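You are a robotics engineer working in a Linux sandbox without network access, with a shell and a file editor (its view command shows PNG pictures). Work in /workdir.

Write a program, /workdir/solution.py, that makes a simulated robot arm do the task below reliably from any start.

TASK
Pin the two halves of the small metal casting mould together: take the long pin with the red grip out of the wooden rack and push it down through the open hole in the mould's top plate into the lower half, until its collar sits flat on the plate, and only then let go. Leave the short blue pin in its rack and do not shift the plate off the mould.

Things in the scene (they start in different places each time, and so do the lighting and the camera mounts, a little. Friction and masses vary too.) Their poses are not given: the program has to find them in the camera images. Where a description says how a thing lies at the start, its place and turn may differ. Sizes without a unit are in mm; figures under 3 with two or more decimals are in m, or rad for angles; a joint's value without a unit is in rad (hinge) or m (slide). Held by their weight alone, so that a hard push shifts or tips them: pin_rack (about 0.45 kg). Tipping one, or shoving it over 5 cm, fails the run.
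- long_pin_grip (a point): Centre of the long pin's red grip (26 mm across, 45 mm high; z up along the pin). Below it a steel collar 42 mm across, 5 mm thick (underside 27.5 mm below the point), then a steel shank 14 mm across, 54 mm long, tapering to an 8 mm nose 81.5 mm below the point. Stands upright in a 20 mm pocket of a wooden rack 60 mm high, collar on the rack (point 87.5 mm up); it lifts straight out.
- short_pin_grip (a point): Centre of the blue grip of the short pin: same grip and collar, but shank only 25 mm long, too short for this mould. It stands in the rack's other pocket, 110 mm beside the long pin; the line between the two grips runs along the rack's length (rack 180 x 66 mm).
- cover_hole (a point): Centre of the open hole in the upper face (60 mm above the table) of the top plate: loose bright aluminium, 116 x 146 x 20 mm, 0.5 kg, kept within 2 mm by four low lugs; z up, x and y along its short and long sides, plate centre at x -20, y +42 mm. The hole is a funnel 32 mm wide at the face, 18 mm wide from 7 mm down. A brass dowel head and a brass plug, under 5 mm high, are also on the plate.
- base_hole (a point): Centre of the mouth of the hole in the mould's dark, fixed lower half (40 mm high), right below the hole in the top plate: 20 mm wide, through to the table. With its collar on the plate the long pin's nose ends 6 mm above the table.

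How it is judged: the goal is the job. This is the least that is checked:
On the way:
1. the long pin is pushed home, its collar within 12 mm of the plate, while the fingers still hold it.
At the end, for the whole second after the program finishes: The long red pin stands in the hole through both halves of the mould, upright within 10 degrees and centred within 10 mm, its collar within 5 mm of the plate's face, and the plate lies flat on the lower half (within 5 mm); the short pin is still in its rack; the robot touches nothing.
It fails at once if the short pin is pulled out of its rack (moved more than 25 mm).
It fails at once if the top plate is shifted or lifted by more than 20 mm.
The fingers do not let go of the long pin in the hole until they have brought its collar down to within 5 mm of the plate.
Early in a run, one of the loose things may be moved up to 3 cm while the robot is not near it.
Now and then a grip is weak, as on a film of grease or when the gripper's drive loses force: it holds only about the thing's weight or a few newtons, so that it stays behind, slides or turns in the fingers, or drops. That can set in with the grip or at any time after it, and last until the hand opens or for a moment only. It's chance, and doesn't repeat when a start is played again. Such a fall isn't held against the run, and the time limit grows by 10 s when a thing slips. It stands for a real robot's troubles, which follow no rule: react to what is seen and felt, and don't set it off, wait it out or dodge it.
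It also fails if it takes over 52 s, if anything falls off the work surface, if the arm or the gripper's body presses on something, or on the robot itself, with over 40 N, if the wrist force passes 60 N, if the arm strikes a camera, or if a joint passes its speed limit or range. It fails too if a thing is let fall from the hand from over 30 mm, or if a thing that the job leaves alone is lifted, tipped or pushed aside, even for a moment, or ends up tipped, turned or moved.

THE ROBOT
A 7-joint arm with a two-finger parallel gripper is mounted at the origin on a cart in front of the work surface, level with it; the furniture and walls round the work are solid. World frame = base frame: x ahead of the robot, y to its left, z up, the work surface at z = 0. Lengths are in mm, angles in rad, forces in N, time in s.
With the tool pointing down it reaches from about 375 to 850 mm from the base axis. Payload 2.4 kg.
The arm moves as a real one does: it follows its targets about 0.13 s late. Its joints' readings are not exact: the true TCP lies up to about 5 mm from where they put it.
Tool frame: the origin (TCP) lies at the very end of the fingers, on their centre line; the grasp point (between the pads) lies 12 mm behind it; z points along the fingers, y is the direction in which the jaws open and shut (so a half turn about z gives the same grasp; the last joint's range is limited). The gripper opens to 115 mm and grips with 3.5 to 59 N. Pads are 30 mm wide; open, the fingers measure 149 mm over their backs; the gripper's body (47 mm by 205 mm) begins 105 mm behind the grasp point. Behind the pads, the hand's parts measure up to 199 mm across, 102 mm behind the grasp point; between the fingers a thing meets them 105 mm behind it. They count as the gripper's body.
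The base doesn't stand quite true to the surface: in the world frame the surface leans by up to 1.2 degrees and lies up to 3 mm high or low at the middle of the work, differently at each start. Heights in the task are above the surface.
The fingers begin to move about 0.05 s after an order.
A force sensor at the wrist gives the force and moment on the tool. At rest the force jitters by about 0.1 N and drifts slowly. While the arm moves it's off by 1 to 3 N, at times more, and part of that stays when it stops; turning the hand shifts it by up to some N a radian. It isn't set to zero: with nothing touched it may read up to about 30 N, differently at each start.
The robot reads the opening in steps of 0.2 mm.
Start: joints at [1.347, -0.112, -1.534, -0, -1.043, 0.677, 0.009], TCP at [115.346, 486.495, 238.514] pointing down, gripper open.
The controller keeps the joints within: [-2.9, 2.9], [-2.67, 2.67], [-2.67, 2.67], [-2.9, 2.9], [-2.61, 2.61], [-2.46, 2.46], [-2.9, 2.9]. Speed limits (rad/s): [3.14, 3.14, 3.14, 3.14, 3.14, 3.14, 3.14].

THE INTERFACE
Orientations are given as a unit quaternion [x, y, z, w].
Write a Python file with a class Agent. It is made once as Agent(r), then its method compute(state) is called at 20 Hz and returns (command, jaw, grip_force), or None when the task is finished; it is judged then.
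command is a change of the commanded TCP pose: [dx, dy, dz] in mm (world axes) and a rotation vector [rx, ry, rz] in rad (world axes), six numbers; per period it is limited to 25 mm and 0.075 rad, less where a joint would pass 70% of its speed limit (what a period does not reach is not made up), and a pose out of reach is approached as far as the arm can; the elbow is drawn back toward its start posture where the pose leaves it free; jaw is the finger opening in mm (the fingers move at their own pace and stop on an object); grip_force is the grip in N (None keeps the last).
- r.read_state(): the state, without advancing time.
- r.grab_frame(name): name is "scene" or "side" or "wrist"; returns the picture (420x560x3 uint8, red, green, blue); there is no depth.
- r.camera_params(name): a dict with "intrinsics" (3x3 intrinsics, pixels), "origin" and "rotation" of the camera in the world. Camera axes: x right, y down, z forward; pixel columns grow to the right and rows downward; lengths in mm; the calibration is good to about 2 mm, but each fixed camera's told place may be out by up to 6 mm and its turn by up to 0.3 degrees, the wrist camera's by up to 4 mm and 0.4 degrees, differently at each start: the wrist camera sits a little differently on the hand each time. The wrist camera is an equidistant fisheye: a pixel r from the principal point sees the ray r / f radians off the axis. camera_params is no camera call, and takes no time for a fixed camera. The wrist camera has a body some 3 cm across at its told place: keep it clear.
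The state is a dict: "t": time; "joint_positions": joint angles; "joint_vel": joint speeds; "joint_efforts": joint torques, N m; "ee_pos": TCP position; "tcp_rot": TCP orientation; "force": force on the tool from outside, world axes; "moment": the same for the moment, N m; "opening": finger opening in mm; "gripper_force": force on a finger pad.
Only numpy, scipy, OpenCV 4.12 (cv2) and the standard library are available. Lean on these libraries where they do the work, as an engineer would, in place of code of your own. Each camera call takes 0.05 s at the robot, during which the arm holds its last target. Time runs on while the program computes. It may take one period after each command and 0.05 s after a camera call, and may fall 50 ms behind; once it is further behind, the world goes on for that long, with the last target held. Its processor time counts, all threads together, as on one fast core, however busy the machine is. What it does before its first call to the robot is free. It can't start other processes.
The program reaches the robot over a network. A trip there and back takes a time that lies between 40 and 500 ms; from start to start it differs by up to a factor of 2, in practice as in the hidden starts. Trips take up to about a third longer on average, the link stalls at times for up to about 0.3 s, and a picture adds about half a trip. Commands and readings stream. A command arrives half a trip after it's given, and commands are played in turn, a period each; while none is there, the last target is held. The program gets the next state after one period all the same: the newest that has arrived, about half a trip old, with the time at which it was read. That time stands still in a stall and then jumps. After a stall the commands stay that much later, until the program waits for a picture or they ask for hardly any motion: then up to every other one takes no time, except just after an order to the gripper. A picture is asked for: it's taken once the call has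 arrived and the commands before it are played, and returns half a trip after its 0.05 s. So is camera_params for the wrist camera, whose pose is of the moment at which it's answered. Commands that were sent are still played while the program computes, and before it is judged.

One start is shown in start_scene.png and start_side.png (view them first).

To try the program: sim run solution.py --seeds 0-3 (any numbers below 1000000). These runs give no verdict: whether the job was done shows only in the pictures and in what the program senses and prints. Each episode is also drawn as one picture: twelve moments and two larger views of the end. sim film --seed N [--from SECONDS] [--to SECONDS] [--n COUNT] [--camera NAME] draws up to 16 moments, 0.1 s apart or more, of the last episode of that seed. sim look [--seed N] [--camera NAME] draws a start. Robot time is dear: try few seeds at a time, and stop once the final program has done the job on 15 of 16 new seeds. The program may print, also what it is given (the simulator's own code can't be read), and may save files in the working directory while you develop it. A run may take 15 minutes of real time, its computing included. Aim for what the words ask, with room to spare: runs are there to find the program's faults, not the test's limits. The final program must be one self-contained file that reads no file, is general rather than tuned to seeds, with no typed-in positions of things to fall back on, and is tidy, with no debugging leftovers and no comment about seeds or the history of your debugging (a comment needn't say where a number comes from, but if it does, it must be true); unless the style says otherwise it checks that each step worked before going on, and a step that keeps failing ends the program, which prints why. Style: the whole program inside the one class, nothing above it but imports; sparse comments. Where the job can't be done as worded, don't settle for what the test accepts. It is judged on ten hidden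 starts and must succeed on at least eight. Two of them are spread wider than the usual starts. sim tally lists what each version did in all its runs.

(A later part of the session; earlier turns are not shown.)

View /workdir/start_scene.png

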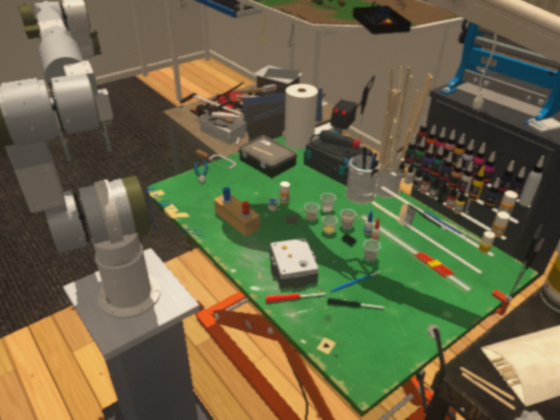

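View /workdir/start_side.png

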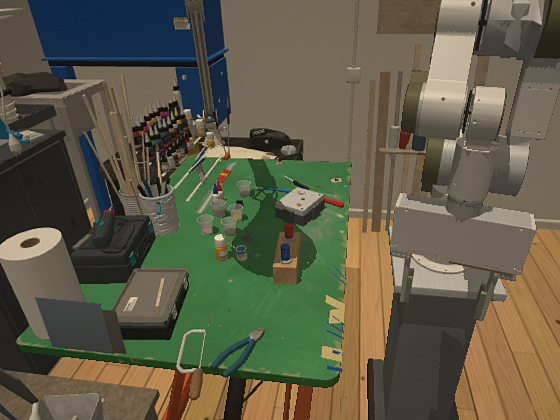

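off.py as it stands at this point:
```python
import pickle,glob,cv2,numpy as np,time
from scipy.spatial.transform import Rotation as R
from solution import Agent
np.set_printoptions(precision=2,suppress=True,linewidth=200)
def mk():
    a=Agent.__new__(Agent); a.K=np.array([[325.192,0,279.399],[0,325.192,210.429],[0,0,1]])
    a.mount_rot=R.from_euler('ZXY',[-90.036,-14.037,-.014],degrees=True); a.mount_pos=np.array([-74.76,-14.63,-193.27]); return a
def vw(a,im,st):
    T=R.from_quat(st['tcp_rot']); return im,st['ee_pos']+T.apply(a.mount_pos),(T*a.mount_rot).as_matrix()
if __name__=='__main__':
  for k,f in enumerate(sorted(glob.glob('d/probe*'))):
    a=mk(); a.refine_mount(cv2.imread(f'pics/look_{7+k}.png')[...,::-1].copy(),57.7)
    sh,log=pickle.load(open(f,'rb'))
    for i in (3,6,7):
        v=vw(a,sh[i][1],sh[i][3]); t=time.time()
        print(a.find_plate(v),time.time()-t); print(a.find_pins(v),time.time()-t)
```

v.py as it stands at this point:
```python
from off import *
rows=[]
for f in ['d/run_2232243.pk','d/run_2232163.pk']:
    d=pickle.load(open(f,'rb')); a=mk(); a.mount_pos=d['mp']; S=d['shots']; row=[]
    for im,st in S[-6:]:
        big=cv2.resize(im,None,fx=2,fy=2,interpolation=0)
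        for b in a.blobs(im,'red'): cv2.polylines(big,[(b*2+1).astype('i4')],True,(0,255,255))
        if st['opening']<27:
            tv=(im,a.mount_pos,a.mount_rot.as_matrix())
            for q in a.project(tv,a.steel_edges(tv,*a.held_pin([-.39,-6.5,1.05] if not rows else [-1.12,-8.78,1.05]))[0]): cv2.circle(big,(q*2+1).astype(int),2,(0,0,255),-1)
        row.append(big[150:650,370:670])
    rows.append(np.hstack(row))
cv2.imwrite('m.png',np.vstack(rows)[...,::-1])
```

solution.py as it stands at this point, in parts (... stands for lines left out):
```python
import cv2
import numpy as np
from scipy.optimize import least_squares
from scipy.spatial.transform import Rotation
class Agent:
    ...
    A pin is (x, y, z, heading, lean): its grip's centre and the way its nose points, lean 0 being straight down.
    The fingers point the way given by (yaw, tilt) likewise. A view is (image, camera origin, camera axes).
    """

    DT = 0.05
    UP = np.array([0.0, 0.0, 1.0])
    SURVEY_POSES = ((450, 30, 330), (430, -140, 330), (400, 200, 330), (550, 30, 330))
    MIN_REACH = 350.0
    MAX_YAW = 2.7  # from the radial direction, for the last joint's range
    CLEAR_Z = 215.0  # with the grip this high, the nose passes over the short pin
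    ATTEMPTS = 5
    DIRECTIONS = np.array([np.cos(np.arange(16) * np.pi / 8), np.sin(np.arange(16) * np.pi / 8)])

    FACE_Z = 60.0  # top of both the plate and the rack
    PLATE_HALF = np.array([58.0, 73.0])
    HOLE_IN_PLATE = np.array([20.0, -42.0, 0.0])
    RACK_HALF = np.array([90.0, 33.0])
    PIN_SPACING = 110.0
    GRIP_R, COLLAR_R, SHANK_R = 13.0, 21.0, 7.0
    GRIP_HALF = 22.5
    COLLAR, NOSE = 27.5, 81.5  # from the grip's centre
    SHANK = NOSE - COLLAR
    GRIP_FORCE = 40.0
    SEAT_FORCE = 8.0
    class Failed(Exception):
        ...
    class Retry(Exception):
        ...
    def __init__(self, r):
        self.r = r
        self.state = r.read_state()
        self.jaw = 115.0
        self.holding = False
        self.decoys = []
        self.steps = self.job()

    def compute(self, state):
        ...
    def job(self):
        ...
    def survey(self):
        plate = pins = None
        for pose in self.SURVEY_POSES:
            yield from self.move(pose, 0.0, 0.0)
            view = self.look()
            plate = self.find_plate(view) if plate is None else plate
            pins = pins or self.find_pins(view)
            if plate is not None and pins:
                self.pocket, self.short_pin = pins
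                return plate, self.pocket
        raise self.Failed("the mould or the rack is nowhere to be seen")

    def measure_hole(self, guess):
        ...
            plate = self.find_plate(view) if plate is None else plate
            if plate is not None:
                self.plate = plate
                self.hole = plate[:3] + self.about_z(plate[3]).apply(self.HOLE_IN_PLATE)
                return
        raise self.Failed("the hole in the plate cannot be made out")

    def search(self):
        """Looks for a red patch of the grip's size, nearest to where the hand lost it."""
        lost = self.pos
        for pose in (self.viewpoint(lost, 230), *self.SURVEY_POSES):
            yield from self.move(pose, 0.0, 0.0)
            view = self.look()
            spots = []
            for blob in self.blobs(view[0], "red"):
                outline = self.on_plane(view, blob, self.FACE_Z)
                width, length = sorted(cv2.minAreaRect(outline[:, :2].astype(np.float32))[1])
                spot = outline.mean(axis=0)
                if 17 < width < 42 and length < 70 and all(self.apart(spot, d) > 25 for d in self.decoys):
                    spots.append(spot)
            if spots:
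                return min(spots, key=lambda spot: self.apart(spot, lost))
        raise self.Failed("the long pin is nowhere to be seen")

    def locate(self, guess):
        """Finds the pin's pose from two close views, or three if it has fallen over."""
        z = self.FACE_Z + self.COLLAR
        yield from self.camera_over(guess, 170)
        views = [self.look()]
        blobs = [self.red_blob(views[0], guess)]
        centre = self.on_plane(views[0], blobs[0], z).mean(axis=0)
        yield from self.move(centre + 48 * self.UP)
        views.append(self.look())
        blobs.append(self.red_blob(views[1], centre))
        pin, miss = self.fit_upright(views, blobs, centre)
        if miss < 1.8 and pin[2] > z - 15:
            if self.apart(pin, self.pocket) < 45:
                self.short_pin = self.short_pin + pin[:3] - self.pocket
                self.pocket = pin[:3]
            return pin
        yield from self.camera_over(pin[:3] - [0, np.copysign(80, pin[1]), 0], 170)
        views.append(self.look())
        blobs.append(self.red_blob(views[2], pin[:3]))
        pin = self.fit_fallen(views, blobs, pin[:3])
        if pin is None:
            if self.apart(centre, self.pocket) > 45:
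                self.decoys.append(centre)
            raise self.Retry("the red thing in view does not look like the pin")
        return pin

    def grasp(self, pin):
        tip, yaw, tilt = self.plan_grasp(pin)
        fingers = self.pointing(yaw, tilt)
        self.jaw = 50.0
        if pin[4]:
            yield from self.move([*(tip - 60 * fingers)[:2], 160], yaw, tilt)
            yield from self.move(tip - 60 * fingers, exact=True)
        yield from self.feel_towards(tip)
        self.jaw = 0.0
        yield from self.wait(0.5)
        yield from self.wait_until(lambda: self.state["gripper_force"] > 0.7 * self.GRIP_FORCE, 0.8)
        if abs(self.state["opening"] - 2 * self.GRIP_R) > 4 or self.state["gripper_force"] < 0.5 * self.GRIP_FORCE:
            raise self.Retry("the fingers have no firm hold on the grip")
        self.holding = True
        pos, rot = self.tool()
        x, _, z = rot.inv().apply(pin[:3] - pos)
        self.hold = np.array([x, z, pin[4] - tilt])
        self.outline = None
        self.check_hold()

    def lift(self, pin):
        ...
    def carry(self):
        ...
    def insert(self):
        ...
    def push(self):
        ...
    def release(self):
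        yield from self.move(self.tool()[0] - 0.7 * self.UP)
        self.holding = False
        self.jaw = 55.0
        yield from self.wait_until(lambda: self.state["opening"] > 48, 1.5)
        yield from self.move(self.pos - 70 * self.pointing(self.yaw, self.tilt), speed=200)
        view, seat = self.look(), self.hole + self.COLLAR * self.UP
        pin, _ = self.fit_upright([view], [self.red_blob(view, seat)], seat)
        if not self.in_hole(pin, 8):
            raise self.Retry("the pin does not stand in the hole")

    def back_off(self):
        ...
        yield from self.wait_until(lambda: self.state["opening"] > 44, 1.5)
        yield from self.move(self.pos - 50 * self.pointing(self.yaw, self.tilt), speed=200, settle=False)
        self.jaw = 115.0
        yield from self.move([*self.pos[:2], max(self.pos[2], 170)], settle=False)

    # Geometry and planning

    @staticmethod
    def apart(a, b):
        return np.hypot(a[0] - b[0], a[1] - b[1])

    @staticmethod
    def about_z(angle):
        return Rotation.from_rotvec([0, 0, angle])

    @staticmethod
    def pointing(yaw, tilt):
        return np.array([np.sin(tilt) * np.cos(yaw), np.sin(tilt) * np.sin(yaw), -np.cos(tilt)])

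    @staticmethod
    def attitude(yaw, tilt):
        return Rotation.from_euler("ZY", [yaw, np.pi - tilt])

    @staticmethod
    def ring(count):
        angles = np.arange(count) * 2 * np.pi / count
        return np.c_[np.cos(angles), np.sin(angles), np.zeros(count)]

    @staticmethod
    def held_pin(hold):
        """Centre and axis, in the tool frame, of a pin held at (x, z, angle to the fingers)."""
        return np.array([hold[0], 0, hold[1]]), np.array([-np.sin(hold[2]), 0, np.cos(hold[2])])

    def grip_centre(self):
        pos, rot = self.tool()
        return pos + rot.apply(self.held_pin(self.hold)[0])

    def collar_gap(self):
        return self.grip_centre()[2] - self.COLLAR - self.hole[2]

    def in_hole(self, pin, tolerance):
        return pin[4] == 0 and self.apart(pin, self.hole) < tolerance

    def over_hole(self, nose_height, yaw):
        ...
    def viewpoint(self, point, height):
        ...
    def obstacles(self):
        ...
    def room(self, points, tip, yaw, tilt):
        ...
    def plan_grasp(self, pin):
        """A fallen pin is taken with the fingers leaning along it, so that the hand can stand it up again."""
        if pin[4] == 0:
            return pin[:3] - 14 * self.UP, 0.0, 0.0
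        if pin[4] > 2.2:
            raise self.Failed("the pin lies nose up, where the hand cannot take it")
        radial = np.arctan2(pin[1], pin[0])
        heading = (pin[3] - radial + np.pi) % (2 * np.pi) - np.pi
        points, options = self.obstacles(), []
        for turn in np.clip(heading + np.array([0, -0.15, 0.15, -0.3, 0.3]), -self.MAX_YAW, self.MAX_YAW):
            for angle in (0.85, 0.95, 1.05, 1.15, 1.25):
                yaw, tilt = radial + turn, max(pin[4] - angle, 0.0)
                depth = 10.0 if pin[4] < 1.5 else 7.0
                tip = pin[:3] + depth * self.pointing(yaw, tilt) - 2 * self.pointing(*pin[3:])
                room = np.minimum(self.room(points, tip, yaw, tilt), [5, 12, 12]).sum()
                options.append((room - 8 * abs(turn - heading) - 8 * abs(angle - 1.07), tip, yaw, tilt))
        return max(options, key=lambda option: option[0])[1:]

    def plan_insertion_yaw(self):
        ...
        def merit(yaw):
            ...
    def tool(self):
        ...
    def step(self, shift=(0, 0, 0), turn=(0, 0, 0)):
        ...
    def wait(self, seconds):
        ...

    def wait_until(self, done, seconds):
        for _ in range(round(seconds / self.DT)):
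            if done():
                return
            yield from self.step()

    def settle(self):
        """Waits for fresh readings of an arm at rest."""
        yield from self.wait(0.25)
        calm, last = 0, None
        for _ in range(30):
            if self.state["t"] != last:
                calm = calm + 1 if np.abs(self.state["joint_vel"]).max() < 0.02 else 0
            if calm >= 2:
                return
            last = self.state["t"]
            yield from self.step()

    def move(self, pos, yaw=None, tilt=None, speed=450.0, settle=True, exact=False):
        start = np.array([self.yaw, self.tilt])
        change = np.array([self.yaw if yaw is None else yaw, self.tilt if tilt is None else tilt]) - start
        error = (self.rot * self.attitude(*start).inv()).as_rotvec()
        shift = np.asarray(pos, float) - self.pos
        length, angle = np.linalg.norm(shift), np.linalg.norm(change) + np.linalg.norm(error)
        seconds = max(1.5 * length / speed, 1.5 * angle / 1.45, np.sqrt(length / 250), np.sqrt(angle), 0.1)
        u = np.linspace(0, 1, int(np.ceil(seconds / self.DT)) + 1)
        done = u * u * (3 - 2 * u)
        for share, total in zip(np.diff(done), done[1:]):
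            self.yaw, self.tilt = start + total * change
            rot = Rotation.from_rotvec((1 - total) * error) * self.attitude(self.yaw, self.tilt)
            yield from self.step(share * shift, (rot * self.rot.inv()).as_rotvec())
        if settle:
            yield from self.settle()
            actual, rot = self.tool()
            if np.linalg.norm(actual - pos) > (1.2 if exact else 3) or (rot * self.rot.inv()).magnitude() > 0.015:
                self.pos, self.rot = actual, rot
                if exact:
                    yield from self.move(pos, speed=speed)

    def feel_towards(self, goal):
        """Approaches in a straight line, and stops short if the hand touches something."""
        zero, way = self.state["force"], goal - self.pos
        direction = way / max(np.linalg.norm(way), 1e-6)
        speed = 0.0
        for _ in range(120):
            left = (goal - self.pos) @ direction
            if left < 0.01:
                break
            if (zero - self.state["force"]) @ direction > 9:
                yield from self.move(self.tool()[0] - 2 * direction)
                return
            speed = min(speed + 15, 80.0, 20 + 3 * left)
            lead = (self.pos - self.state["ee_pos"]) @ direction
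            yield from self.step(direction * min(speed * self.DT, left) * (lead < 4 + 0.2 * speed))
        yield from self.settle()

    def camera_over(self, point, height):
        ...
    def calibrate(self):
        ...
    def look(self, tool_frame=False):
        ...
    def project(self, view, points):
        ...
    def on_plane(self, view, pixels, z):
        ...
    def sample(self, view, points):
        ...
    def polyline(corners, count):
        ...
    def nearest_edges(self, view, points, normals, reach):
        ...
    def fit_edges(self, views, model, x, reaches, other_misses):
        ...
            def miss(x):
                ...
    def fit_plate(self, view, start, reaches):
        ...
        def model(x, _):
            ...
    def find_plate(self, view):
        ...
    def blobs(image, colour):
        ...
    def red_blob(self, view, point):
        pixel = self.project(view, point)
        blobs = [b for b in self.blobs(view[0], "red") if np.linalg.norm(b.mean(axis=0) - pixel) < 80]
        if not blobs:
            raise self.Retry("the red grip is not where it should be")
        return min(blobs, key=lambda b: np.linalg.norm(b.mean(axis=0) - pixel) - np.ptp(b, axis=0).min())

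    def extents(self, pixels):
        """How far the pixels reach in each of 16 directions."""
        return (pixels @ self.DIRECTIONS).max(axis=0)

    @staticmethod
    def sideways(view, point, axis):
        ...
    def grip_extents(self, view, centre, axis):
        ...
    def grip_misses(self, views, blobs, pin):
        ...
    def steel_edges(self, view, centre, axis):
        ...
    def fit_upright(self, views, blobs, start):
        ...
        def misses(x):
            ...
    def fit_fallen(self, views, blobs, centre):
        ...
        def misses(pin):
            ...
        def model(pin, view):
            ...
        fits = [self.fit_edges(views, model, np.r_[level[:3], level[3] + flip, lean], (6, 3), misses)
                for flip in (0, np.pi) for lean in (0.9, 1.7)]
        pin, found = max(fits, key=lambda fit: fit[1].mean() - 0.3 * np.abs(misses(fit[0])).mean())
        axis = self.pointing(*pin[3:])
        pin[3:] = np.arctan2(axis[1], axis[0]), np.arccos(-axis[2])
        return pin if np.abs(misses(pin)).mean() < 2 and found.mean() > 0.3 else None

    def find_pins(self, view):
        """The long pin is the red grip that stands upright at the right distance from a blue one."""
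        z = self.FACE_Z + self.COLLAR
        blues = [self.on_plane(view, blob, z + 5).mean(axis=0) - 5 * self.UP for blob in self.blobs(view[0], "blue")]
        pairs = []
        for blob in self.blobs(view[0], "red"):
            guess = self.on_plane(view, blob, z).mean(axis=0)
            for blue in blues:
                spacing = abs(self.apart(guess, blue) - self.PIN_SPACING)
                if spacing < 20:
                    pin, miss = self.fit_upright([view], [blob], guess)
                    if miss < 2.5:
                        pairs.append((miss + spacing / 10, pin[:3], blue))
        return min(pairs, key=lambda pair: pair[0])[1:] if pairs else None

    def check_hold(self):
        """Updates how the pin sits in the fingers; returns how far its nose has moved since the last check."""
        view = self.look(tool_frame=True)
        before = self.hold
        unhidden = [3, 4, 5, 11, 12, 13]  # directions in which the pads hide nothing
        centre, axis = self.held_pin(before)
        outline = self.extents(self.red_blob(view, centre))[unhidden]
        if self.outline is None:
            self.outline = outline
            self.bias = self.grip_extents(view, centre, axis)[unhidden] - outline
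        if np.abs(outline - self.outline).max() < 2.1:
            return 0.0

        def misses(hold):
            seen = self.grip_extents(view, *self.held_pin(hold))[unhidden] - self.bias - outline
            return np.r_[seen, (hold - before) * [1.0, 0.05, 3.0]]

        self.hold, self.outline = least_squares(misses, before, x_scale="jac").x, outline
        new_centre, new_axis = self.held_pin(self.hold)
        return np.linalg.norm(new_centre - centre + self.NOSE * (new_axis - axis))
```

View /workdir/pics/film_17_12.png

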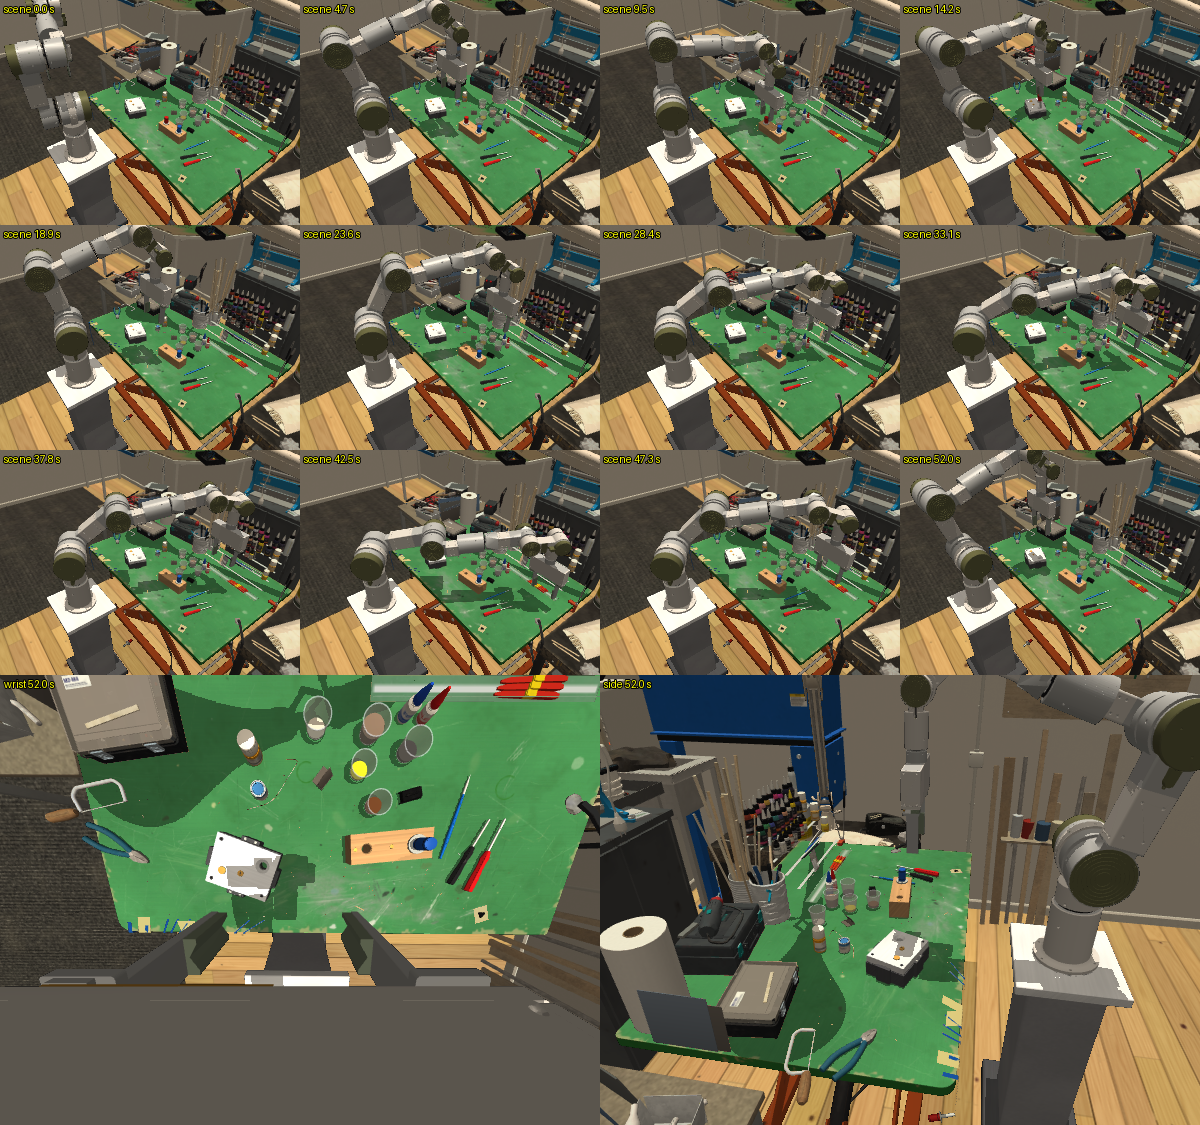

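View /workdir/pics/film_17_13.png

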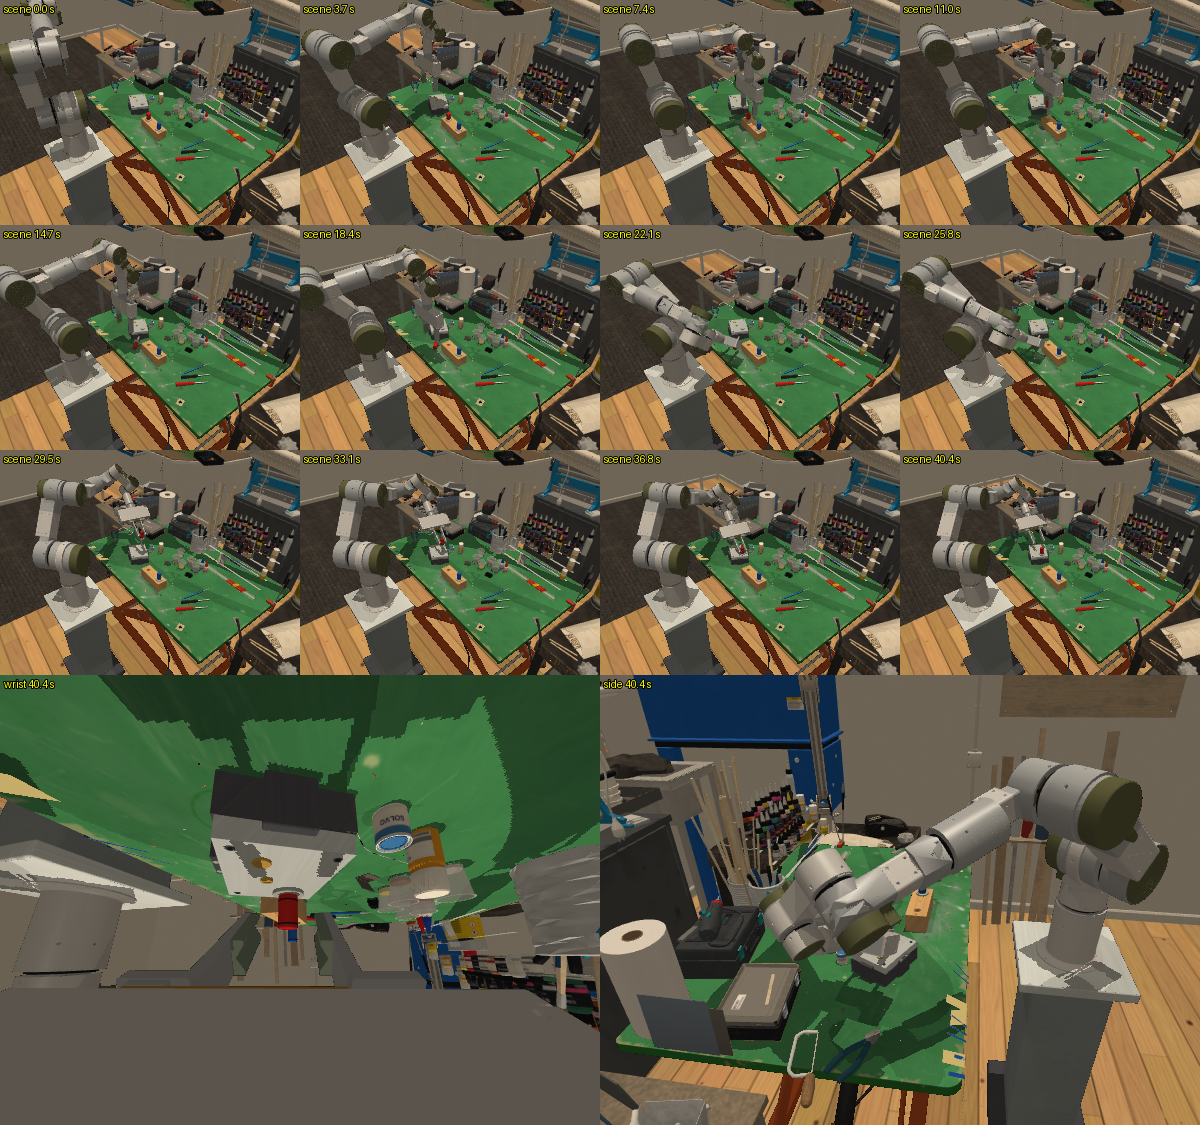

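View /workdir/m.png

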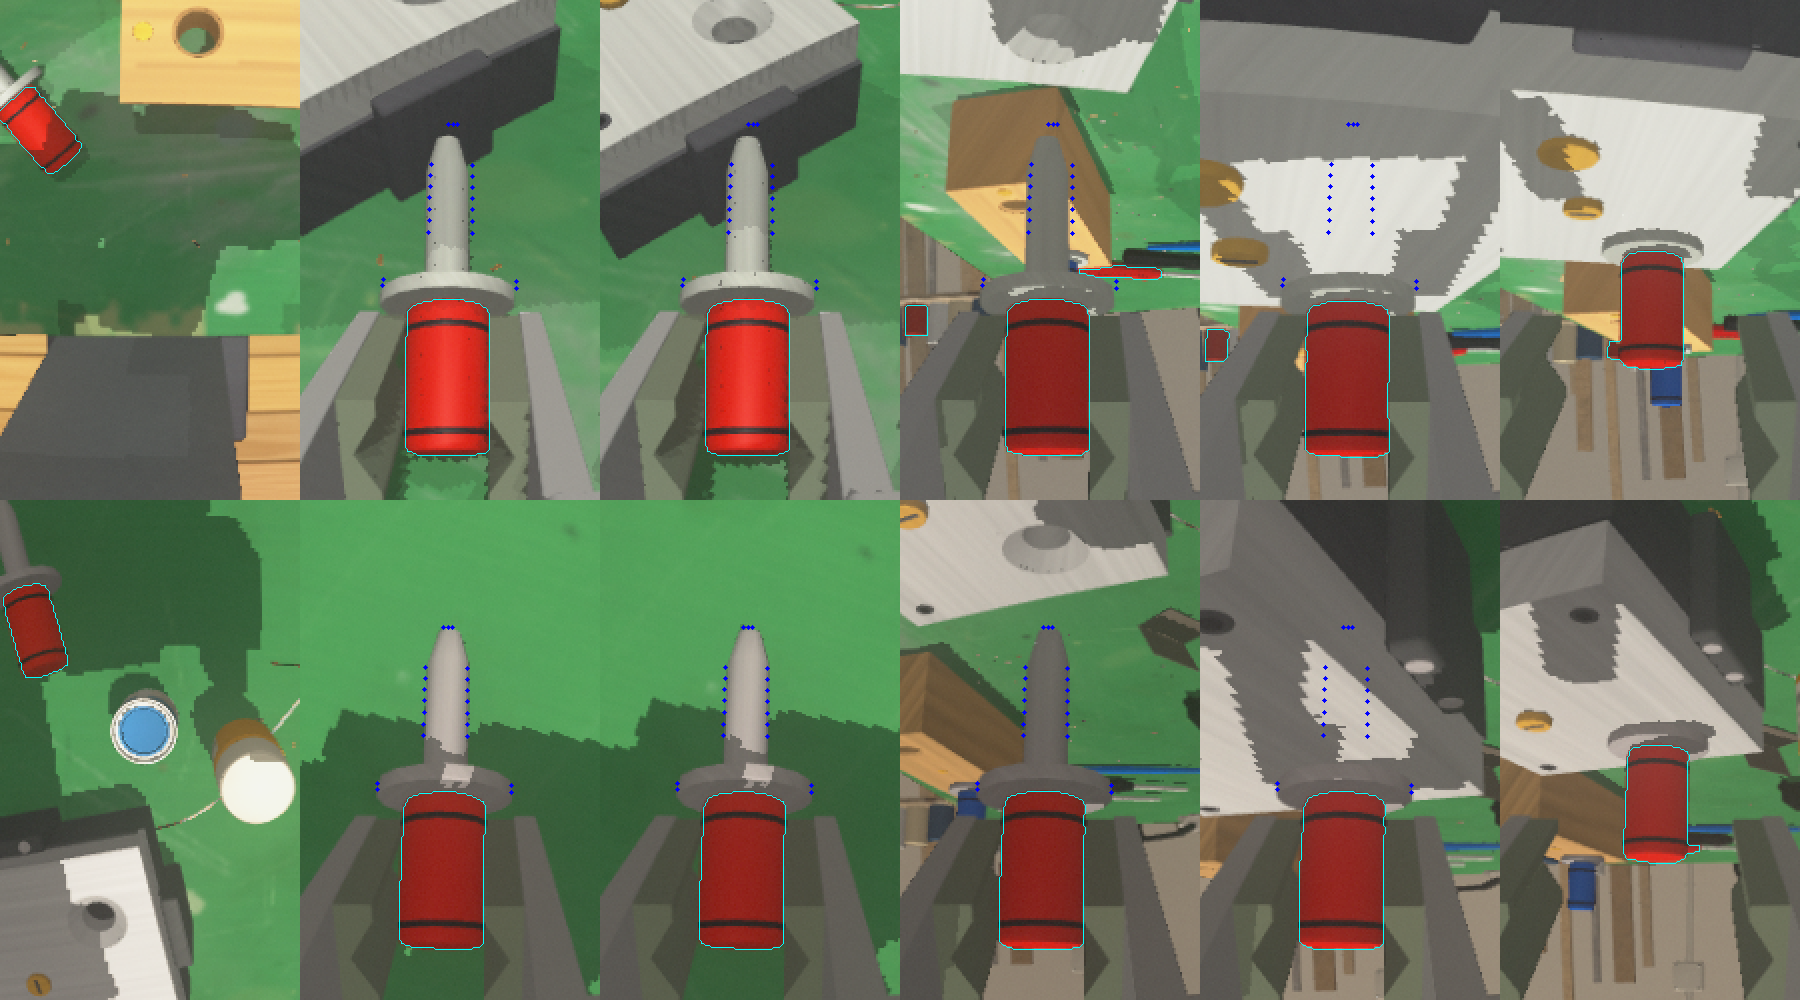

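```bash
cd /workdir; cat > v.py <<'E'
from off import *
d=pickle.load(open('d/run_2232243.pk','rb'))
for st,o in d['log'][::3]:
    if 17.5<st['t']<28.5: print(round(st['t'],2),st['ee_pos'],st['force'],st['joint_positions'],round(st['opening'],1))
E
python3 v.py; sim film --seed 13 --from 20 --to 27 --n 6 --camera side
```

```text
17.52 [350.15 -64.86 169.7 ] [-0.96 10.15  2.88] [-0.17 -0.52 -1.97  0.   -1.2   0.49 -0.17] 115.0
18.14 [349.   -64.9  169.67] [-0.68  9.91  3.04] [-0.17 -0.52 -1.97  0.   -1.2   0.49 -0.17] 115.0
18.3 [348.76 -62.83 168.35] [-0.25 10.23  2.27] [-0.17 -0.55 -2.    0.01 -1.2   0.47 -0.19] 100.6
18.45 [353.33 -55.9  167.63] [ 0.11 11.36  2.43] [-0.19 -0.67 -2.07  0.04 -1.22  0.41 -0.28] 82.1
18.59 [359.1  -45.09 166.68] [-1.82 10.04  2.03] [-0.28 -0.83 -2.18  0.12 -1.25  0.32 -0.45] 64.6
18.74 [364.41 -33.22 163.75] [-2.21  9.88  3.22] [-0.49 -1.01 -2.31  0.29 -1.3   0.25 -0.74] 51.1
18.9 [372.29 -25.62 160.35] [-0.86  9.    3.95] [-0.77 -1.12 -2.42  0.51 -1.35  0.25 -1.08] 50.0
19.05 [377.97 -21.93 157.33] [-0.99  9.02  2.42] [-0.99 -1.15 -2.5   0.66 -1.39  0.28 -1.32] 50.0
19.19 [381.34 -21.36 158.83] [-0.94 10.12  3.1 ] [-1.05 -1.15 -2.52  0.7  -1.41  0.29 -1.4 ] 50.0
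19.35 [381.16 -16.43 158.43] [-0.77 10.5   3.23] [-1.06 -1.14 -2.52  0.71 -1.42  0.29 -1.42] 50.0
19.49 [381.41 -15.23 157.12] [-1.38 10.23  2.66] [-1.06 -1.12 -2.51  0.71 -1.43  0.28 -1.42] 50.0
19.65 [382.25 -15.73 158.39] [-1.22 10.05  2.78] [-1.06 -1.12 -2.51  0.71 -1.43  0.26 -1.43] 50.0
19.8 [382.49 -16.29 158.92] [-1.2   9.82  2.58] [-1.06 -1.11 -2.5   0.71 -1.44  0.25 -1.43] 50.0
19.95 [382.64 -16.62 159.16] [-1.34 10.21  2.74] [-1.06 -1.1  -2.5   0.71 -1.45  0.25 -1.43] 50.0
20.1 [382.75 -16.71 159.33] [-1.27  9.83  2.62] [-1.06 -1.1  -2.5   0.71 -1.45  0.24 -1.43] 50.0
20.25 [382.83 -16.74 159.42] [-1.29  9.97  2.7 ] [-1.06 -1.09 -2.49  0.71 -1.46  0.23 -1.44] 50.0
20.4 [382.9  -16.71 159.5 ] [-1.11  9.73  2.76] [-1.06 -1.09 -2.49  0.71 -1.46  0.22 -1.44] 50.0
20.55 [382.96 -16.68 159.56] [-1.05  9.92  2.49] [-1.06 -1.08 -2.49  0.71 -1.47  0.22 -1.44] 50.0
20.7 [383.   -16.64 159.6 ] [-1.09  9.87  2.67] [-1.06 -1.08 -2.49  0.71 -1.47  0.21 -1.44] 50.0
20.85 [383.07 -16.61 159.64] [-1.14 10.04  2.84] [-1.06 -1.07 -2.49  0.71 -1.48  0.2  -1.44] 50.0
20.99 [384.41 -19.12 156.9 ] [0.84 9.32 5.01] [-1.07 -1.07 -2.49  0.71 -1.48  0.19 -1.46] 50.0
21.15 [382.65 -16.81 128.33] [-1.53  9.79  2.64] [-1.08 -1.06 -2.55  0.72 -1.47  0.17 -1.52] 50.0
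21.3 [383.3  -16.71  93.93] [ 0.14 11.68  1.06] [-1.1  -1.02 -2.61  0.73 -1.45  0.12 -1.61] 50.0
21.45 [383.02 -15.58  65.06] [-1.17 10.36  0.43] [-1.11 -0.93 -2.65  0.74 -1.44  0.05 -1.7 ] 50.0
21.51 [382.59 -14.9   58.45] [-1.4   9.02  0.19] [-1.12 -0.9  -2.65  0.74 -1.44  0.04 -1.72] 50.0
21.51 [382.59 -14.9   58.45] [-1.4   9.02  0.19] [-1.12 -0.9  -2.65  0.74 -1.44  0.04 -1.72] 50.0
21.89 [384.72 -16.73  54.7 ] [-0.8   9.61  2.83] [-1.12 -0.88 -2.65  0.75 -1.44  0.01 -1.75] 50.0
22.05 [384.3  -15.55  54.21] [-0.73 10.04  2.71] [-1.12 -0.87 -2.65  0.75 -1.44  0.01 -1.75] 50.0
22.2 [383.9  -14.51  53.57] [-0.45  9.55  2.67] [-1.12 -0.87 -2.65  0.75 -1.45  0.01 -1.75] 50.0
22.35 [383.48 -12.96  52.92] [-0.89 10.14  2.89] [-1.12 -0.86 -2.65  0.75 -1.45  0.   -1.75] 50.0
22.5 [383.08 -11.7   52.31] [-0.84  9.99  2.83] [-1.12 -0.86 -2.65  0.75 -1.45 -0.   -1.76] 50.0
22.65 [383.03 -11.56  52.38] [-1.12  9.54  2.35] [-1.12 -0.86 -2.65  0.75 -1.46 -0.   -1.76] 50.0
22.8 [383.37 -12.36  53.02] [-0.92 10.24  2.55] [-1.12 -0.86 -2.65  0.75 -1.46 -0.01 -1.76] 50.0
22.95 [383.62 -12.54  53.41] [-0.75 10.15  2.54] [-1.12 -0.85 -2.65  0.75 -1.46 -0.01 -1.76] 50.0
23.07 [383.64 -12.63  53.47] [-0.64 10.28  2.46] [-1.12 -0.85 -2.65  0.75 -1.46 -0.01 -1.76] 50.0
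23.25 [383.87 -13.06  53.27] [-1.44  9.91  2.54] [-1.12 -0.85 -2.64  0.75 -1.46 -0.01 -1.76] 50.0
23.4 [386.45 -11.68  50.34] [-1.47 10.29  1.38] [-1.11 -0.83 -2.64  0.75 -1.45 -0.03 -1.76] 50.0
23.55 [393.59  -9.64  43.63] [-1.38 10.09  2.96] [-1.08 -0.8  -2.64  0.76 -1.42 -0.05 -1.76] 50.0
23.7 [397.36  -5.85  37.91] [-1.54  9.97  2.26] [-1.05 -0.77 -2.65  0.77 -1.41 -0.06 -1.77] 50.0
23.85 [403.34  -3.75  31.19] [-1.99  8.98  1.92] [-1.02 -0.74 -2.65  0.78 -1.38 -0.08 -1.77] 50.0
24.0 [408.     1.51  22.75] [-1.31  9.99  2.25] [-0.99 -0.71 -2.65  0.79 -1.35 -0.09 -1.78] 50.0
24.14 [413.08   3.11  17.44] [-1.57 10.27  2.48] [-0.97 -0.68 -2.65  0.8  -1.32 -0.1  -1.78] 50.0
24.3 [416.03   5.46  13.04] [-0.95 10.72  2.55] [-0.96 -0.66 -2.65  0.81 -1.3  -0.11 -1.78] 50.0
24.45 [418.52   6.16  10.52] [-8.35  7.06 10.74] [-0.94 -0.65 -2.65  0.81 -1.29 -0.11 -1.79] 50.0
24.59 [418.93   6.33  10.28] [-16.08   3.24  19.79] [-0.94 -0.65 -2.65  0.81 -1.29 -0.11 -1.79] 50.0
24.75 [418.95   6.33  10.27] [-16.67   3.08  20.46] [-0.94 -0.65 -2.65  0.81 -1.29 -0.11 -1.79] 50.0
24.9 [420.68   5.71  10.65] [-0.74  8.99  6.09] [-0.94 -0.65 -2.65  0.82 -1.29 -0.11 -1.79] 39.6
25.05 [420.6    6.25  10.67] [-1.53  9.41  7.75] [-0.94 -0.65 -2.65  0.82 -1.29 -0.11 -1.79] 25.6
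25.43 [420.61   6.27  10.65] [-1.9   8.93  8.28] [-0.94 -0.65 -2.65  0.82 -1.29 -0.11 -1.79] 25.6
25.57 [420.45   6.38  10.79] [1.12 8.19 3.17] [-0.94 -0.65 -2.65  0.82 -1.29 -0.11 -1.78] 25.6
25.73 [415.98  11.84  19.77] [-1.37 11.1   1.48] [-0.94 -0.67 -2.64  0.8  -1.33 -0.12 -1.75] 25.6
25.88 [419.7    6.34  29.98] [-0.98  9.61  1.93] [-0.94 -0.69 -2.63  0.8  -1.35 -0.12 -1.73] 25.6
26.02 [418.67   7.51  30.36] [-1.24 10.31  0.93] [-0.94 -0.69 -2.63  0.79 -1.35 -0.12 -1.73] 25.6
26.37 [419.11   6.99  31.18] [-1.16 10.07  0.87] [-0.94 -0.69 -2.63  0.79 -1.35 -0.13 -1.73] 25.6
26.52 [418.23   7.72  35.02] [-0.86 10.33  0.01] [-0.94 -0.7  -2.62  0.79 -1.37 -0.13 -1.71] 25.6
26.67 [418.73   7.53  53.36] [ 0.09  9.45 -0.45] [-0.93 -0.74 -2.59  0.78 -1.41 -0.13 -1.67] 25.6
26.82 [418.98   7.5   82.39] [-0.34 10.96 -0.13] [-0.93 -0.78 -2.55  0.76 -1.47 -0.14 -1.6 ] 25.6
26.97 [420.25   5.51 117.47] [-0.2   9.39  1.17] [-0.92 -0.82 -2.49  0.75 -1.53 -0.13 -1.53] 25.6
27.12 [420.1    5.97 153.14] [-1.42 10.19  1.79] [-0.92 -0.85 -2.43  0.74 -1.58 -0.11 -1.46] 25.6
27.27 [420.11   6.06 184.04] [-0.58  9.68  1.71] [-0.92 -0.88 -2.37  0.73 -1.6  -0.08 -1.41] 25.6
27.41 [419.97   6.24 203.64] [-1.48 11.08  2.88] [-0.91 -0.89 -2.33  0.73 -1.61 -0.05 -1.37] 25.6
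27.57 [417.6    8.52 208.65] [-1.88  9.99  0.76] [-0.9  -0.89 -2.31  0.72 -1.6  -0.03 -1.35] 25.6
27.72 [419.98   8.81 210.05] [-1.39  9.65  0.75] [-0.82 -0.86 -2.27  0.68 -1.56 -0.01 -1.3 ] 25.6
27.86 [423.22  12.39 210.07] [-1.63  8.98  1.47] [-0.68 -0.78 -2.19  0.58 -1.5   0.02 -1.2 ] 25.6
28.01 [429.1   17.45 210.37] [-2.05 10.02  2.13] [-0.48 -0.66 -2.06  0.45 -1.43  0.07 -1.07] 25.6
28.16 [437.62  23.18 210.76] [-2.95  8.4   0.05] [-0.28 -0.5  -1.91  0.3  -1.38  0.16 -0.95] 25.6
28.32 [449.    29.78 210.93] [-0.15  8.35  2.19] [-0.08 -0.31 -1.73  0.14 -1.33  0.28 -0.84] 25.6
28.47 [461.07  36.6  210.57] [-0.61 10.89  1.81] [ 0.09 -0.13 -1.57  0.   -1.29  0.42 -0.77] 25.6
picture: /workdir/pics/part_1_13.png
```

```bash
cd /workdir; python3 - <<'E'
s=open('solution.py').read()
def rep(a,b):
    global s
    assert s.count(a)==1,a
    s=s.replace(a,b)
def between(a,b,new):
    global s
    i=s.index(a); j=s.index(b,i) if b else len(s); s=s[:i]+new+s[j:]
rep("    MIN_REACH = 350.0\n","    MIN_REACH, MAX_REACH = 350.0, 780.0\n")
rep("        self.decoys = []\n","")
rep('''                self.pocket, self.short_pin = pins
''','''                self.pocket, self.short_pin = pins
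                self.last_seen = self.pocket
                self.decoys = [spot for spot in self.red_spots(view) if self.apart(spot, self.pocket) > 60]
''')
between("    def search(self):","    def locate(",'''    def search(self):
        """Looks for a new red patch of the grip's size, nearest to where the pin was lost."""
        for pose in (self.viewpoint(self.last_seen, 230), *self.SURVEY_POSES):
            yield from self.move(pose, 0.0, 0.0)
            spots = [spot for spot in self.red_spots(self.look())
                     if np.hypot(*spot[:2]) < self.MAX_REACH and all(self.apart(spot, d) > 25 for d in self.decoys)]
            if spots:
                return min(spots, key=lambda spot: self.apart(spot, self.last_seen))
        raise self.Failed("the long pin is nowhere to be seen within reach")

''')
rep("            if self.apart(centre, self.pocket) > 45:\n","            if min(self.apart(centre, self.pocket), self.apart(centre, self.hole)) > 45:\n")
rep('''        self.outline = None
        self.check_hold()
''','''        self.learn_hold()
''')
rep('''        self.hold = np.array([x, z, pin[4] - tilt])
        self.learn_hold()
''','''        self.learn_hold(np.array([x, z, pin[4] - tilt]))
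''')
rep('''        self.holding = False
        self.jaw = max(''','''        self.holding = False
        self.last_seen = self.pos if self.jaw == 0 else self.last_seen
        self.jaw = max(''')
rep('''        self.holding = False
        self.jaw = 55.0''','''        self.holding, self.last_seen = False, self.hole
        self.jaw = 55.0''')
rep("else 7.0\n","else 5.5\n")
rep('''                options.append((room - 8 * abs(turn - heading) - 8 * abs(angle - 1.07), tip, yaw, tilt))
''','''                wrist = tip - 330 * self.pointing(yaw, tilt)
                cramp = max(300 - np.hypot(*wrist[:2]), 0)  # the elbow folds no further
                options.append((room - 8 * abs(turn - heading) - 8 * abs(angle - 1.07) - cramp / 10, tip, yaw, tilt))
''')
rep("@ direction > 9:","@ direction > 7:")
between("    def settle(self):","    def move(",'''    def settle(self):
        """Waits until the arm is at rest; longer if it rests off target, since the link may have stalled."""
        yield from self.wait(0.2)
        calm = 0
        for _ in range(40):
            last = self.state
            yield from self.step()
            elapsed = self.state["t"] - last["t"]
            if elapsed > 0:
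                speed = np.linalg.norm(self.state["ee_pos"] - last["ee_pos"]) / elapsed
                calm = calm + 1 if speed < 8 and np.abs(self.state["joint_vel"]).max() < 0.08 else 0
            if calm >= (7 if self.off_target(3.0) else 2):
                return

    def off_target(self, tolerance):
        pos, rot = self.tool()
        return np.linalg.norm(pos - self.pos) > tolerance or (rot * self.rot.inv()).magnitude() > 0.015

''')
between("            actual, rot = self.tool()","    def feel_towards",'''            if self.off_target(1.2 if exact else 3.0):
                self.pos, self.rot = self.tool()
                if exact:
                    yield from self.move(pos, speed=speed)

''')
between("    @staticmethod\n    def blobs(","    def extents(",'''    @staticmethod
    def red_blobs(image):
        red, green, blue = np.moveaxis(image.astype(np.float32), 2, 0)
        mask = (red > 1.3 * np.maximum(green, blue) + 5) & (green - blue < 0.38 * (red - blue))
        mask = cv2.morphologyEx(mask.astype(np.uint8), cv2.MORPH_CLOSE, np.ones((5, 5), np.uint8))
        mask = cv2.morphologyEx(mask, cv2.MORPH_OPEN, np.ones((3, 3), np.uint8))
        contours, _ = cv2.findContours(mask, cv2.RETR_EXTERNAL, cv2.CHAIN_APPROX_NONE)
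        return [c[:, 0].astype(float) for c in contours if cv2.contourArea(c) > 60]

    def red_blob(self, view, point):
        pixel = self.project(view, point)
        blobs = [b for b in self.red_blobs(view[0]) if np.linalg.norm(b.mean(axis=0) - pixel) < 80]
        if not blobs:
            raise self.Retry("the red grip is not where it should be")
        return min(blobs, key=lambda b: np.linalg.norm(b.mean(axis=0) - pixel) - np.ptp(b, axis=0).min())

    def red_spots(self, view):
        """Where red patches of about the grip's size are."""
        spots = []
        for blob in self.red_blobs(view[0]):
            outline = self.on_plane(view, blob, self.FACE_Z)
            width, length = sorted(cv2.minAreaRect(outline[:, :2].astype(np.float32))[1])
            if 17 < width < 42 and length < 70:
                spots.append(outline.mean(axis=0))
        return spots

''')
between("    def find_pins(",None,'''    def find_pins(self, view):
        """The long pin is the upright red grip with a blue one beside it and wood between the two."""
        ways, pairs = self.ring(120), []
        for blob in self.red_blobs(view[0]):
            guess = self.on_plane(view, blob, self.FACE_Z + self.COLLAR).mean(axis=0)
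            others = guess + self.PIN_SPACING * ways
            red, green, blue = self.sample(view, others[:, None] + 10 * self.ring(12) + 15 * self.UP).T
            blueness = ((blue > 1.25 * red + 5) & (blue > 1.1 * green + 3)).mean(axis=0)
            between = guess + ways[:, None] * np.linspace(35, 75, 9)[:, None] - self.COLLAR * self.UP
            red, green, blue = self.sample(view, between).T
            score = blueness * ((red > green + 5) & (green > blue + 10)).mean(axis=0)
            if score.max() > 0.4:
                pin, miss = self.fit_upright([view], [blob], guess)
                if miss < 2.5:
                    pairs.append((score.max() - miss / 4, pin[:3], others[score > 0.8 * score.max()].mean(axis=0)))
        return max(pairs, key=lambda pair: pair[0])[1:] if pairs else None

    def ends_miss(self, view, blob, hold):
        """Compares the two ends of the held grip, which the pads do not hide."""
        return (self.grip_extents(view, *self.held_pin(hold)) - self.extents(blob))[[3, 4, 5, 11, 12, 13]]

    def learn_hold(self, hold):
        """Corrects how far along the grip the fingers are, and notes what this hold looks like."""
        view = self.look(tool_frame=True)
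        centre, axis = self.held_pin(hold)
        blob, along = self.red_blob(view, centre), np.array([axis[0], axis[2], 0])
        slide = least_squares(lambda x: np.r_[self.ends_miss(view, blob, hold + x * along), 0.5 * x], [0.0]).x
        self.hold = hold + slide * along
        self.usual_miss = self.ends_miss(view, blob, self.hold)

    def check_hold(self):
        """Updates how the pin sits in the fingers; returns how far its nose has moved since the last check."""
        view, before = self.look(tool_frame=True), self.hold
        centre, axis = self.held_pin(before)
        blob = self.red_blob(view, centre)

        def misses(hold):
            shift = self.held_pin(hold)[0] - centre
            likely = [0.05 * shift @ axis, np.cross(axis, shift)[1], 3 * (hold[2] - before[2])]
            return np.r_[self.ends_miss(view, blob, hold) - self.usual_miss, likely]

        if np.abs(misses(before)).max() > 2.1:
            self.hold = least_squares(misses, before, x_scale="jac").x
        new_centre, new_axis = self.held_pin(self.hold)
        return np.linalg.norm(new_centre - centre + self.NOSE * (new_axis - axis))
''')
open('solution.py','w').write(s)
w=open('wrap.txt').read().replace(", s.bias if s.collar_gap()<12 and s.apart(s.pos,s.hole)>30 else ''","")
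w+='''    def learn_hold(s,h):
        Base.learn_hold(s,h); print('%.1f learn'%s.state['t'],h,s.hold,s.usual_miss)
'''
w=w.replace("if out is None:","if out is None or 51.8<st['t']<51.9:")
open('wrap.txt','w').write(w)
E
cat > v.py <<'E'
from off import *
for f in sorted(glob.glob('d/run*')):
    d=pickle.load(open(f,'rb')); a=mk(); a.mount_pos=d['mp']; S=d['shots']
    v=vw(a,*S[1]); t=time.time(); pins=a.find_pins(v); print(pins,a.apart(*pins).round(1),round(time.time()-t,3),len(a.red_spots(v)))
for f in sorted(glob.glob('d/probe*')):
    sh,log=pickle.load(open(f,'rb')); a=mk()
    for i in (2,3,6,7): print(i,a.find_pins(vw(a,sh[i][1],sh[i][3])))
E
python3 v.py; cat solution.py wrap.txt drop.txt > dev.py; sim run dev.py --seeds 15-17
```

```text
(array([ 508.76, -121.31,   87.51]), array([ 505.72, -232.36,   87.5 ])) 111.1 0.013 3
(array([463.79, -38.59,  87.52]), array([544.83,  34.14,  87.5 ])) 108.9 0.012 4
(array([433.53,  -4.8 ,  87.52]), array([479.91,  94.08,  87.5 ])) 109.2 0.007 3
(array([561.86, -95.29,  87.5 ]), array([ 528.14, -201.25,   87.5 ])) 111.2 0.006 3
(array([447.8 ,  64.87,  87.51]), array([469.75, 172.65,  87.5 ])) 110.0 0.006 3
(array([ 502.07, -135.97,   87.53]), array([ 481.89, -245.08,   87.5 ])) 111.0 0.005 2
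(array([423.61,  60.73,  87.52]), array([459.2 , 164.65,  87.5 ])) 109.8 0.006 2
(array([422.86, 229.37,  87.51]), array([450.8 , 124.18,  87.5 ])) 108.8 0.005 2
(array([495.2 , 149.75,  87.5 ]), array([552.44, 244.73,  87.5 ])) 110.9 0.006 3
(array([ 566.86, -220.29,   87.49]), array([ 502.46, -132.35,   87.5 ])) 109.0 0.006 2
(array([ 434.49, -103.96,   87.5 ]), array([ 445.26, -214.28,   87.5 ])) 110.9 0.006 2
(array([466.19, -78.34,  87.51]), array([ 462.6 , -189.24,   87.5 ])) 111.0 0.006 2
2 (array([602.12, 265.28,  87.52]), array([588.9 , 156.37,  87.5 ]))
3 (array([599.35, 267.88,  87.51]), array([591.01, 159.51,  87.5 ]))
6 (array([599.24, 267.07,  87.53]), array([588.48, 159.87,  87.5 ]))
7 None
2 (array([460.07, -36.55,  87.51]), array([541.68,  35.74,  87.5 ]))
3 (array([460.66, -39.31,  87.52]), array([541.63,  33.97,  87.5 ]))
6 (array([459.7 , -37.75,  87.44]), array([540.68,  33.93,  87.5 ]))
7 (array([459.61, -40.54,  87.49]), array([541.66,  31.3 ,  87.5 ]))
2 (array([ 567.42, -234.12,   87.49]), array([ 503.83, -197.03,   87.5 ]))
3 (array([ 567.3 , -239.99,   87.49]), array([ 487.56, -165.26,   87.5 ]))
6 None
7 (array([ 565.89, -242.13,   87.44]), array([ 488.46, -165.99,   87.5 ]))
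seed 15: ran (42.73 s, 0.33 s of it while the program computed)
  peaks (forces smoothed over 0.04 s; joint_speed as a share of its limit): {'wrist_N': 19.89, 'joint_speed': 0.69}
  printed:
    4.9 hole [ 406.72 -362.77   53.4 ] -0.14
    8.2 pin [418.72 107.84  85.72   0.     0.  ] guess [417.95 107.63  87.49]
       plan (array([418.72, 107.84,  71.72]), 0.0, 0.0) [ 11.72  77.49 135.47]
    10.3 learn [  0.4  -13.84   0.  ] [  0.4  -14.49   0.  ] [0.27 0.72 0.76 0.41 2.02 1.32]
    11.2 hold [  0.4  -14.49   0.  ] moved 0.0 gap 27.0 open 25.2 gf 40 yaw/tilt 0.00 0.00
    drop at 0.18174861192850675
    12.9 s: the pin slipped out of the fingers
    18.8 pin [ 409.74 -182.82   10.51    1.54    1.8 ] guess [ 409.85 -185.     60.  ]
       plan (array([ 409.77, -181.91,    5.36]), np.float64(1.5381380978083459), np.float64(0.546049178472968)) [ 7.73 26.93 93.82]
    24.4 learn [-2.11 -5.    1.25] [-0.62 -5.49  1.25] [ 0.64  0.27  0.82  1.36 -0.35  1.03]
    25.3 hold [-0.62 -5.49  1.25] moved 0.0 gap -49.0 open 25.4 gf 40 yaw/tilt 1.54 0.55
    29.3 hold [-0.62 -5.49  1.25] moved 0.0 gap 83.9 open 25.4 gf 40 yaw/tilt 1.27 -1.25
       push side max 4.6, z max 17.6, before seat 17.4
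    32.5 hold [-0.62 -5.49  1.25] moved 0.0 gap 49.2 open 25.4 gf 40 yaw/tilt 1.27 -1.25
    32.5 s: the pin stopped 49 mm short
    33.5 hold [-0.62 -5.49  1.25] moved 0.0 gap 64.9 open 25.4 gf 40 yaw/tilt 1.27 -1.25
       push side max 6.2, z max 20.4, before seat 20.4
    36.6 hold [-0.62 -5.49  1.25] moved 0.0 gap 49.8 open 25.4 gf 40 yaw/tilt 1.27 -1.25
    36.6 s: the pin stopped 50 mm short
    37.7 hold [-0.62 -5.49  1.25] moved 0.0 gap 64.6 open 25.4 gf 40 yaw/tilt 1.27 -1.25
       push side max 5.7, z max 19.4, before seat 19.4
    40.3 hold [-0.62 -5.49  1.25] moved 0.0 gap 49.9 open 25.4 gf 40 yaw/tilt 1.27 -1.25
    40.3 s: the pin stopped 50 mm short
    41.4 hold [-0.62 -5.49  1.25] moved 0.0 gap 65.0 open 25.4 gf 40 yaw/tilt 1.27 -1.25
    Giving up: the pin does not go down the hole
    d/run_2233932.pk
seed 16: ran (37.92 s, 0.31 s of it while the program computed)
  peaks (forces smoothed over 0.04 s; joint_speed as a share of its limit): {'wrist_N': 14.47, 'joint_speed': 0.59}
  printed:
    4.8 hole [438.14 174.73  62.16] 0.41
    7.9 pin [460.82 -78.34  91.15   0.     0.  ] guess [460.92 -79.39  87.48]
       plan (array([460.82, -78.34,  77.15]), 0.0, 0.0) [ 17.15  77.48 136.28]
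    10.0 learn [  0.45 -13.74   0.  ] [  0.45 -14.08   0.  ] [0.69 1.24 0.63 1.66 2.38 1.18]
    11.0 hold [  0.45 -14.08   0.  ] moved 0.0 gap 23.3 open 25.2 gf 40 yaw/tilt 0.00 0.00
    drop at 0.2871194613195498
    12.6 s: the pin slipped out of the fingers
    19.0 pin [483.44  25.49  16.74   1.96   1.79] guess [481.47  36.69  60.  ]
       plan (array([483.1 ,  26.32,  11.59]), np.float64(1.9552916287961646), np.float64(0.5442968021749297)) [ 7.61 26.73 95.  ]
    25.4 learn [-2.41 -4.6   1.25] [-1.63 -4.85  1.25] [ 0.08  0.82  0.12  1.06 -0.7   0.97]
    26.4 hold [-1.63 -4.85  1.25] moved 0.0 gap -51.6 open 25.4 gf 40 yaw/tilt 1.96 0.54
    30.3 hold [-1.63 -4.85  1.25] moved 0.0 gap 84.5 open 25.4 gf 40 yaw/tilt 1.98 -1.25
       push side max 7.2, z max 12.3, before seat 9.0
    34.6 hold [-1.63 -4.85  1.25] moved 0.0 gap -3.4 open 25.4 gf 40 yaw/tilt 1.98 -1.25
       end [ 1.55 -2.74 23.82]
    The long pin is home.
    d/run_2233846.pk
seed 17: ran (49.93 s, 0.34 s of it while the program computed)
  peaks (forces smoothed over 0.04 s; joint_speed as a share of its limit): {'wrist_N': 25.26, 'joint_speed': 0.65}
  printed:
    5.1 hole [ 516.91 -275.98   59.64] 0.1
    8.3 pin [482.66  61.56  90.83   0.     0.  ] guess [483.32  61.23  87.53]
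       plan (array([482.66,  61.56,  76.83]), 0.0, 0.0) [ 16.83  77.53 135.98]
    10.6 learn [  0.46 -13.75   0.  ] [  0.46 -14.24   0.  ] [0.03 1.19 0.68 1.03 2.18 1.01]
    11.6 hold [  0.46 -14.24   0.  ] moved 0.0 gap 25.7 open 25.2 gf 40 yaw/tilt 0.00 0.00
    drop at 0.5534244747776714
    13.7 s: the pin slipped out of the fingers
    20.9 pin [ 566.79 -430.37   11.59   -2.04    1.79] guess [ 562.48 -413.53   60.  ]
       plan (array([ 566.18, -431.57,    6.75]), np.float64(-2.0412250067873074), np.float64(0.6429689295126855)) [33.3  17.46 84.49]
    27.7 learn [-2.18 -4.63  1.15] [ 0.71 -5.92  1.15] [ 0.07 -0.33  0.41  0.65 -0.5   0.55]
    29.0 hold [ 0.71 -5.92  1.15] moved 0.0 gap -54.4 open 25.4 gf 40 yaw/tilt -2.04 0.64
    33.1 hold [ 0.71 -5.92  1.15] moved 0.0 gap 84.1 open 25.4 gf 40 yaw/tilt -2.09 -1.15
       push side max 5.7, z max 23.8, before seat 22.2
    36.0 hold [ 0.71 -5.92  1.15] moved 0.0 gap 48.6 open 25.4 gf 40 yaw/tilt -2.09 -1.15
    36.0 s: the pin stopped 49 mm short
    37.3 hold [ 0.71 -5.92  1.15] moved 0.0 gap 66.2 open 25.4 gf 40 yaw/tilt -2.09 -1.15
       push side max 5.6, z max 26.1, before seat 23.5
    40.5 hold [ 0.71 -5.92  1.15] moved 0.0 gap 48.5 open 25.4 gf 40 yaw/tilt -2.09 -1.15
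    40.5 s: the pin stopped 48 mm short
    42.1 hold [ 0.71 -5.92  1.15] moved 0.0 gap 65.8 open 25.4 gf 40 yaw/tilt -2.09 -1.15
       push side max 6.1, z max 12.0, before seat 1.5
    46.5 hold [ 0.71 -5.92  1.15] moved 0.0 gap -3.9 open 25.4 gf 40 yaw/tilt -2.09 -1.15
       end [-0.65 -0.64 23.51]
    The long pin is home.
    d/run_2234020.pk
seed 15 drawn, picture: /workdir/pics/film_20_15.png
seed 16 drawn, picture: /workdir/pics/film_20_16.png
seed 17 drawn, picture: /workdir/pics/film_20_17.png
3 run
```

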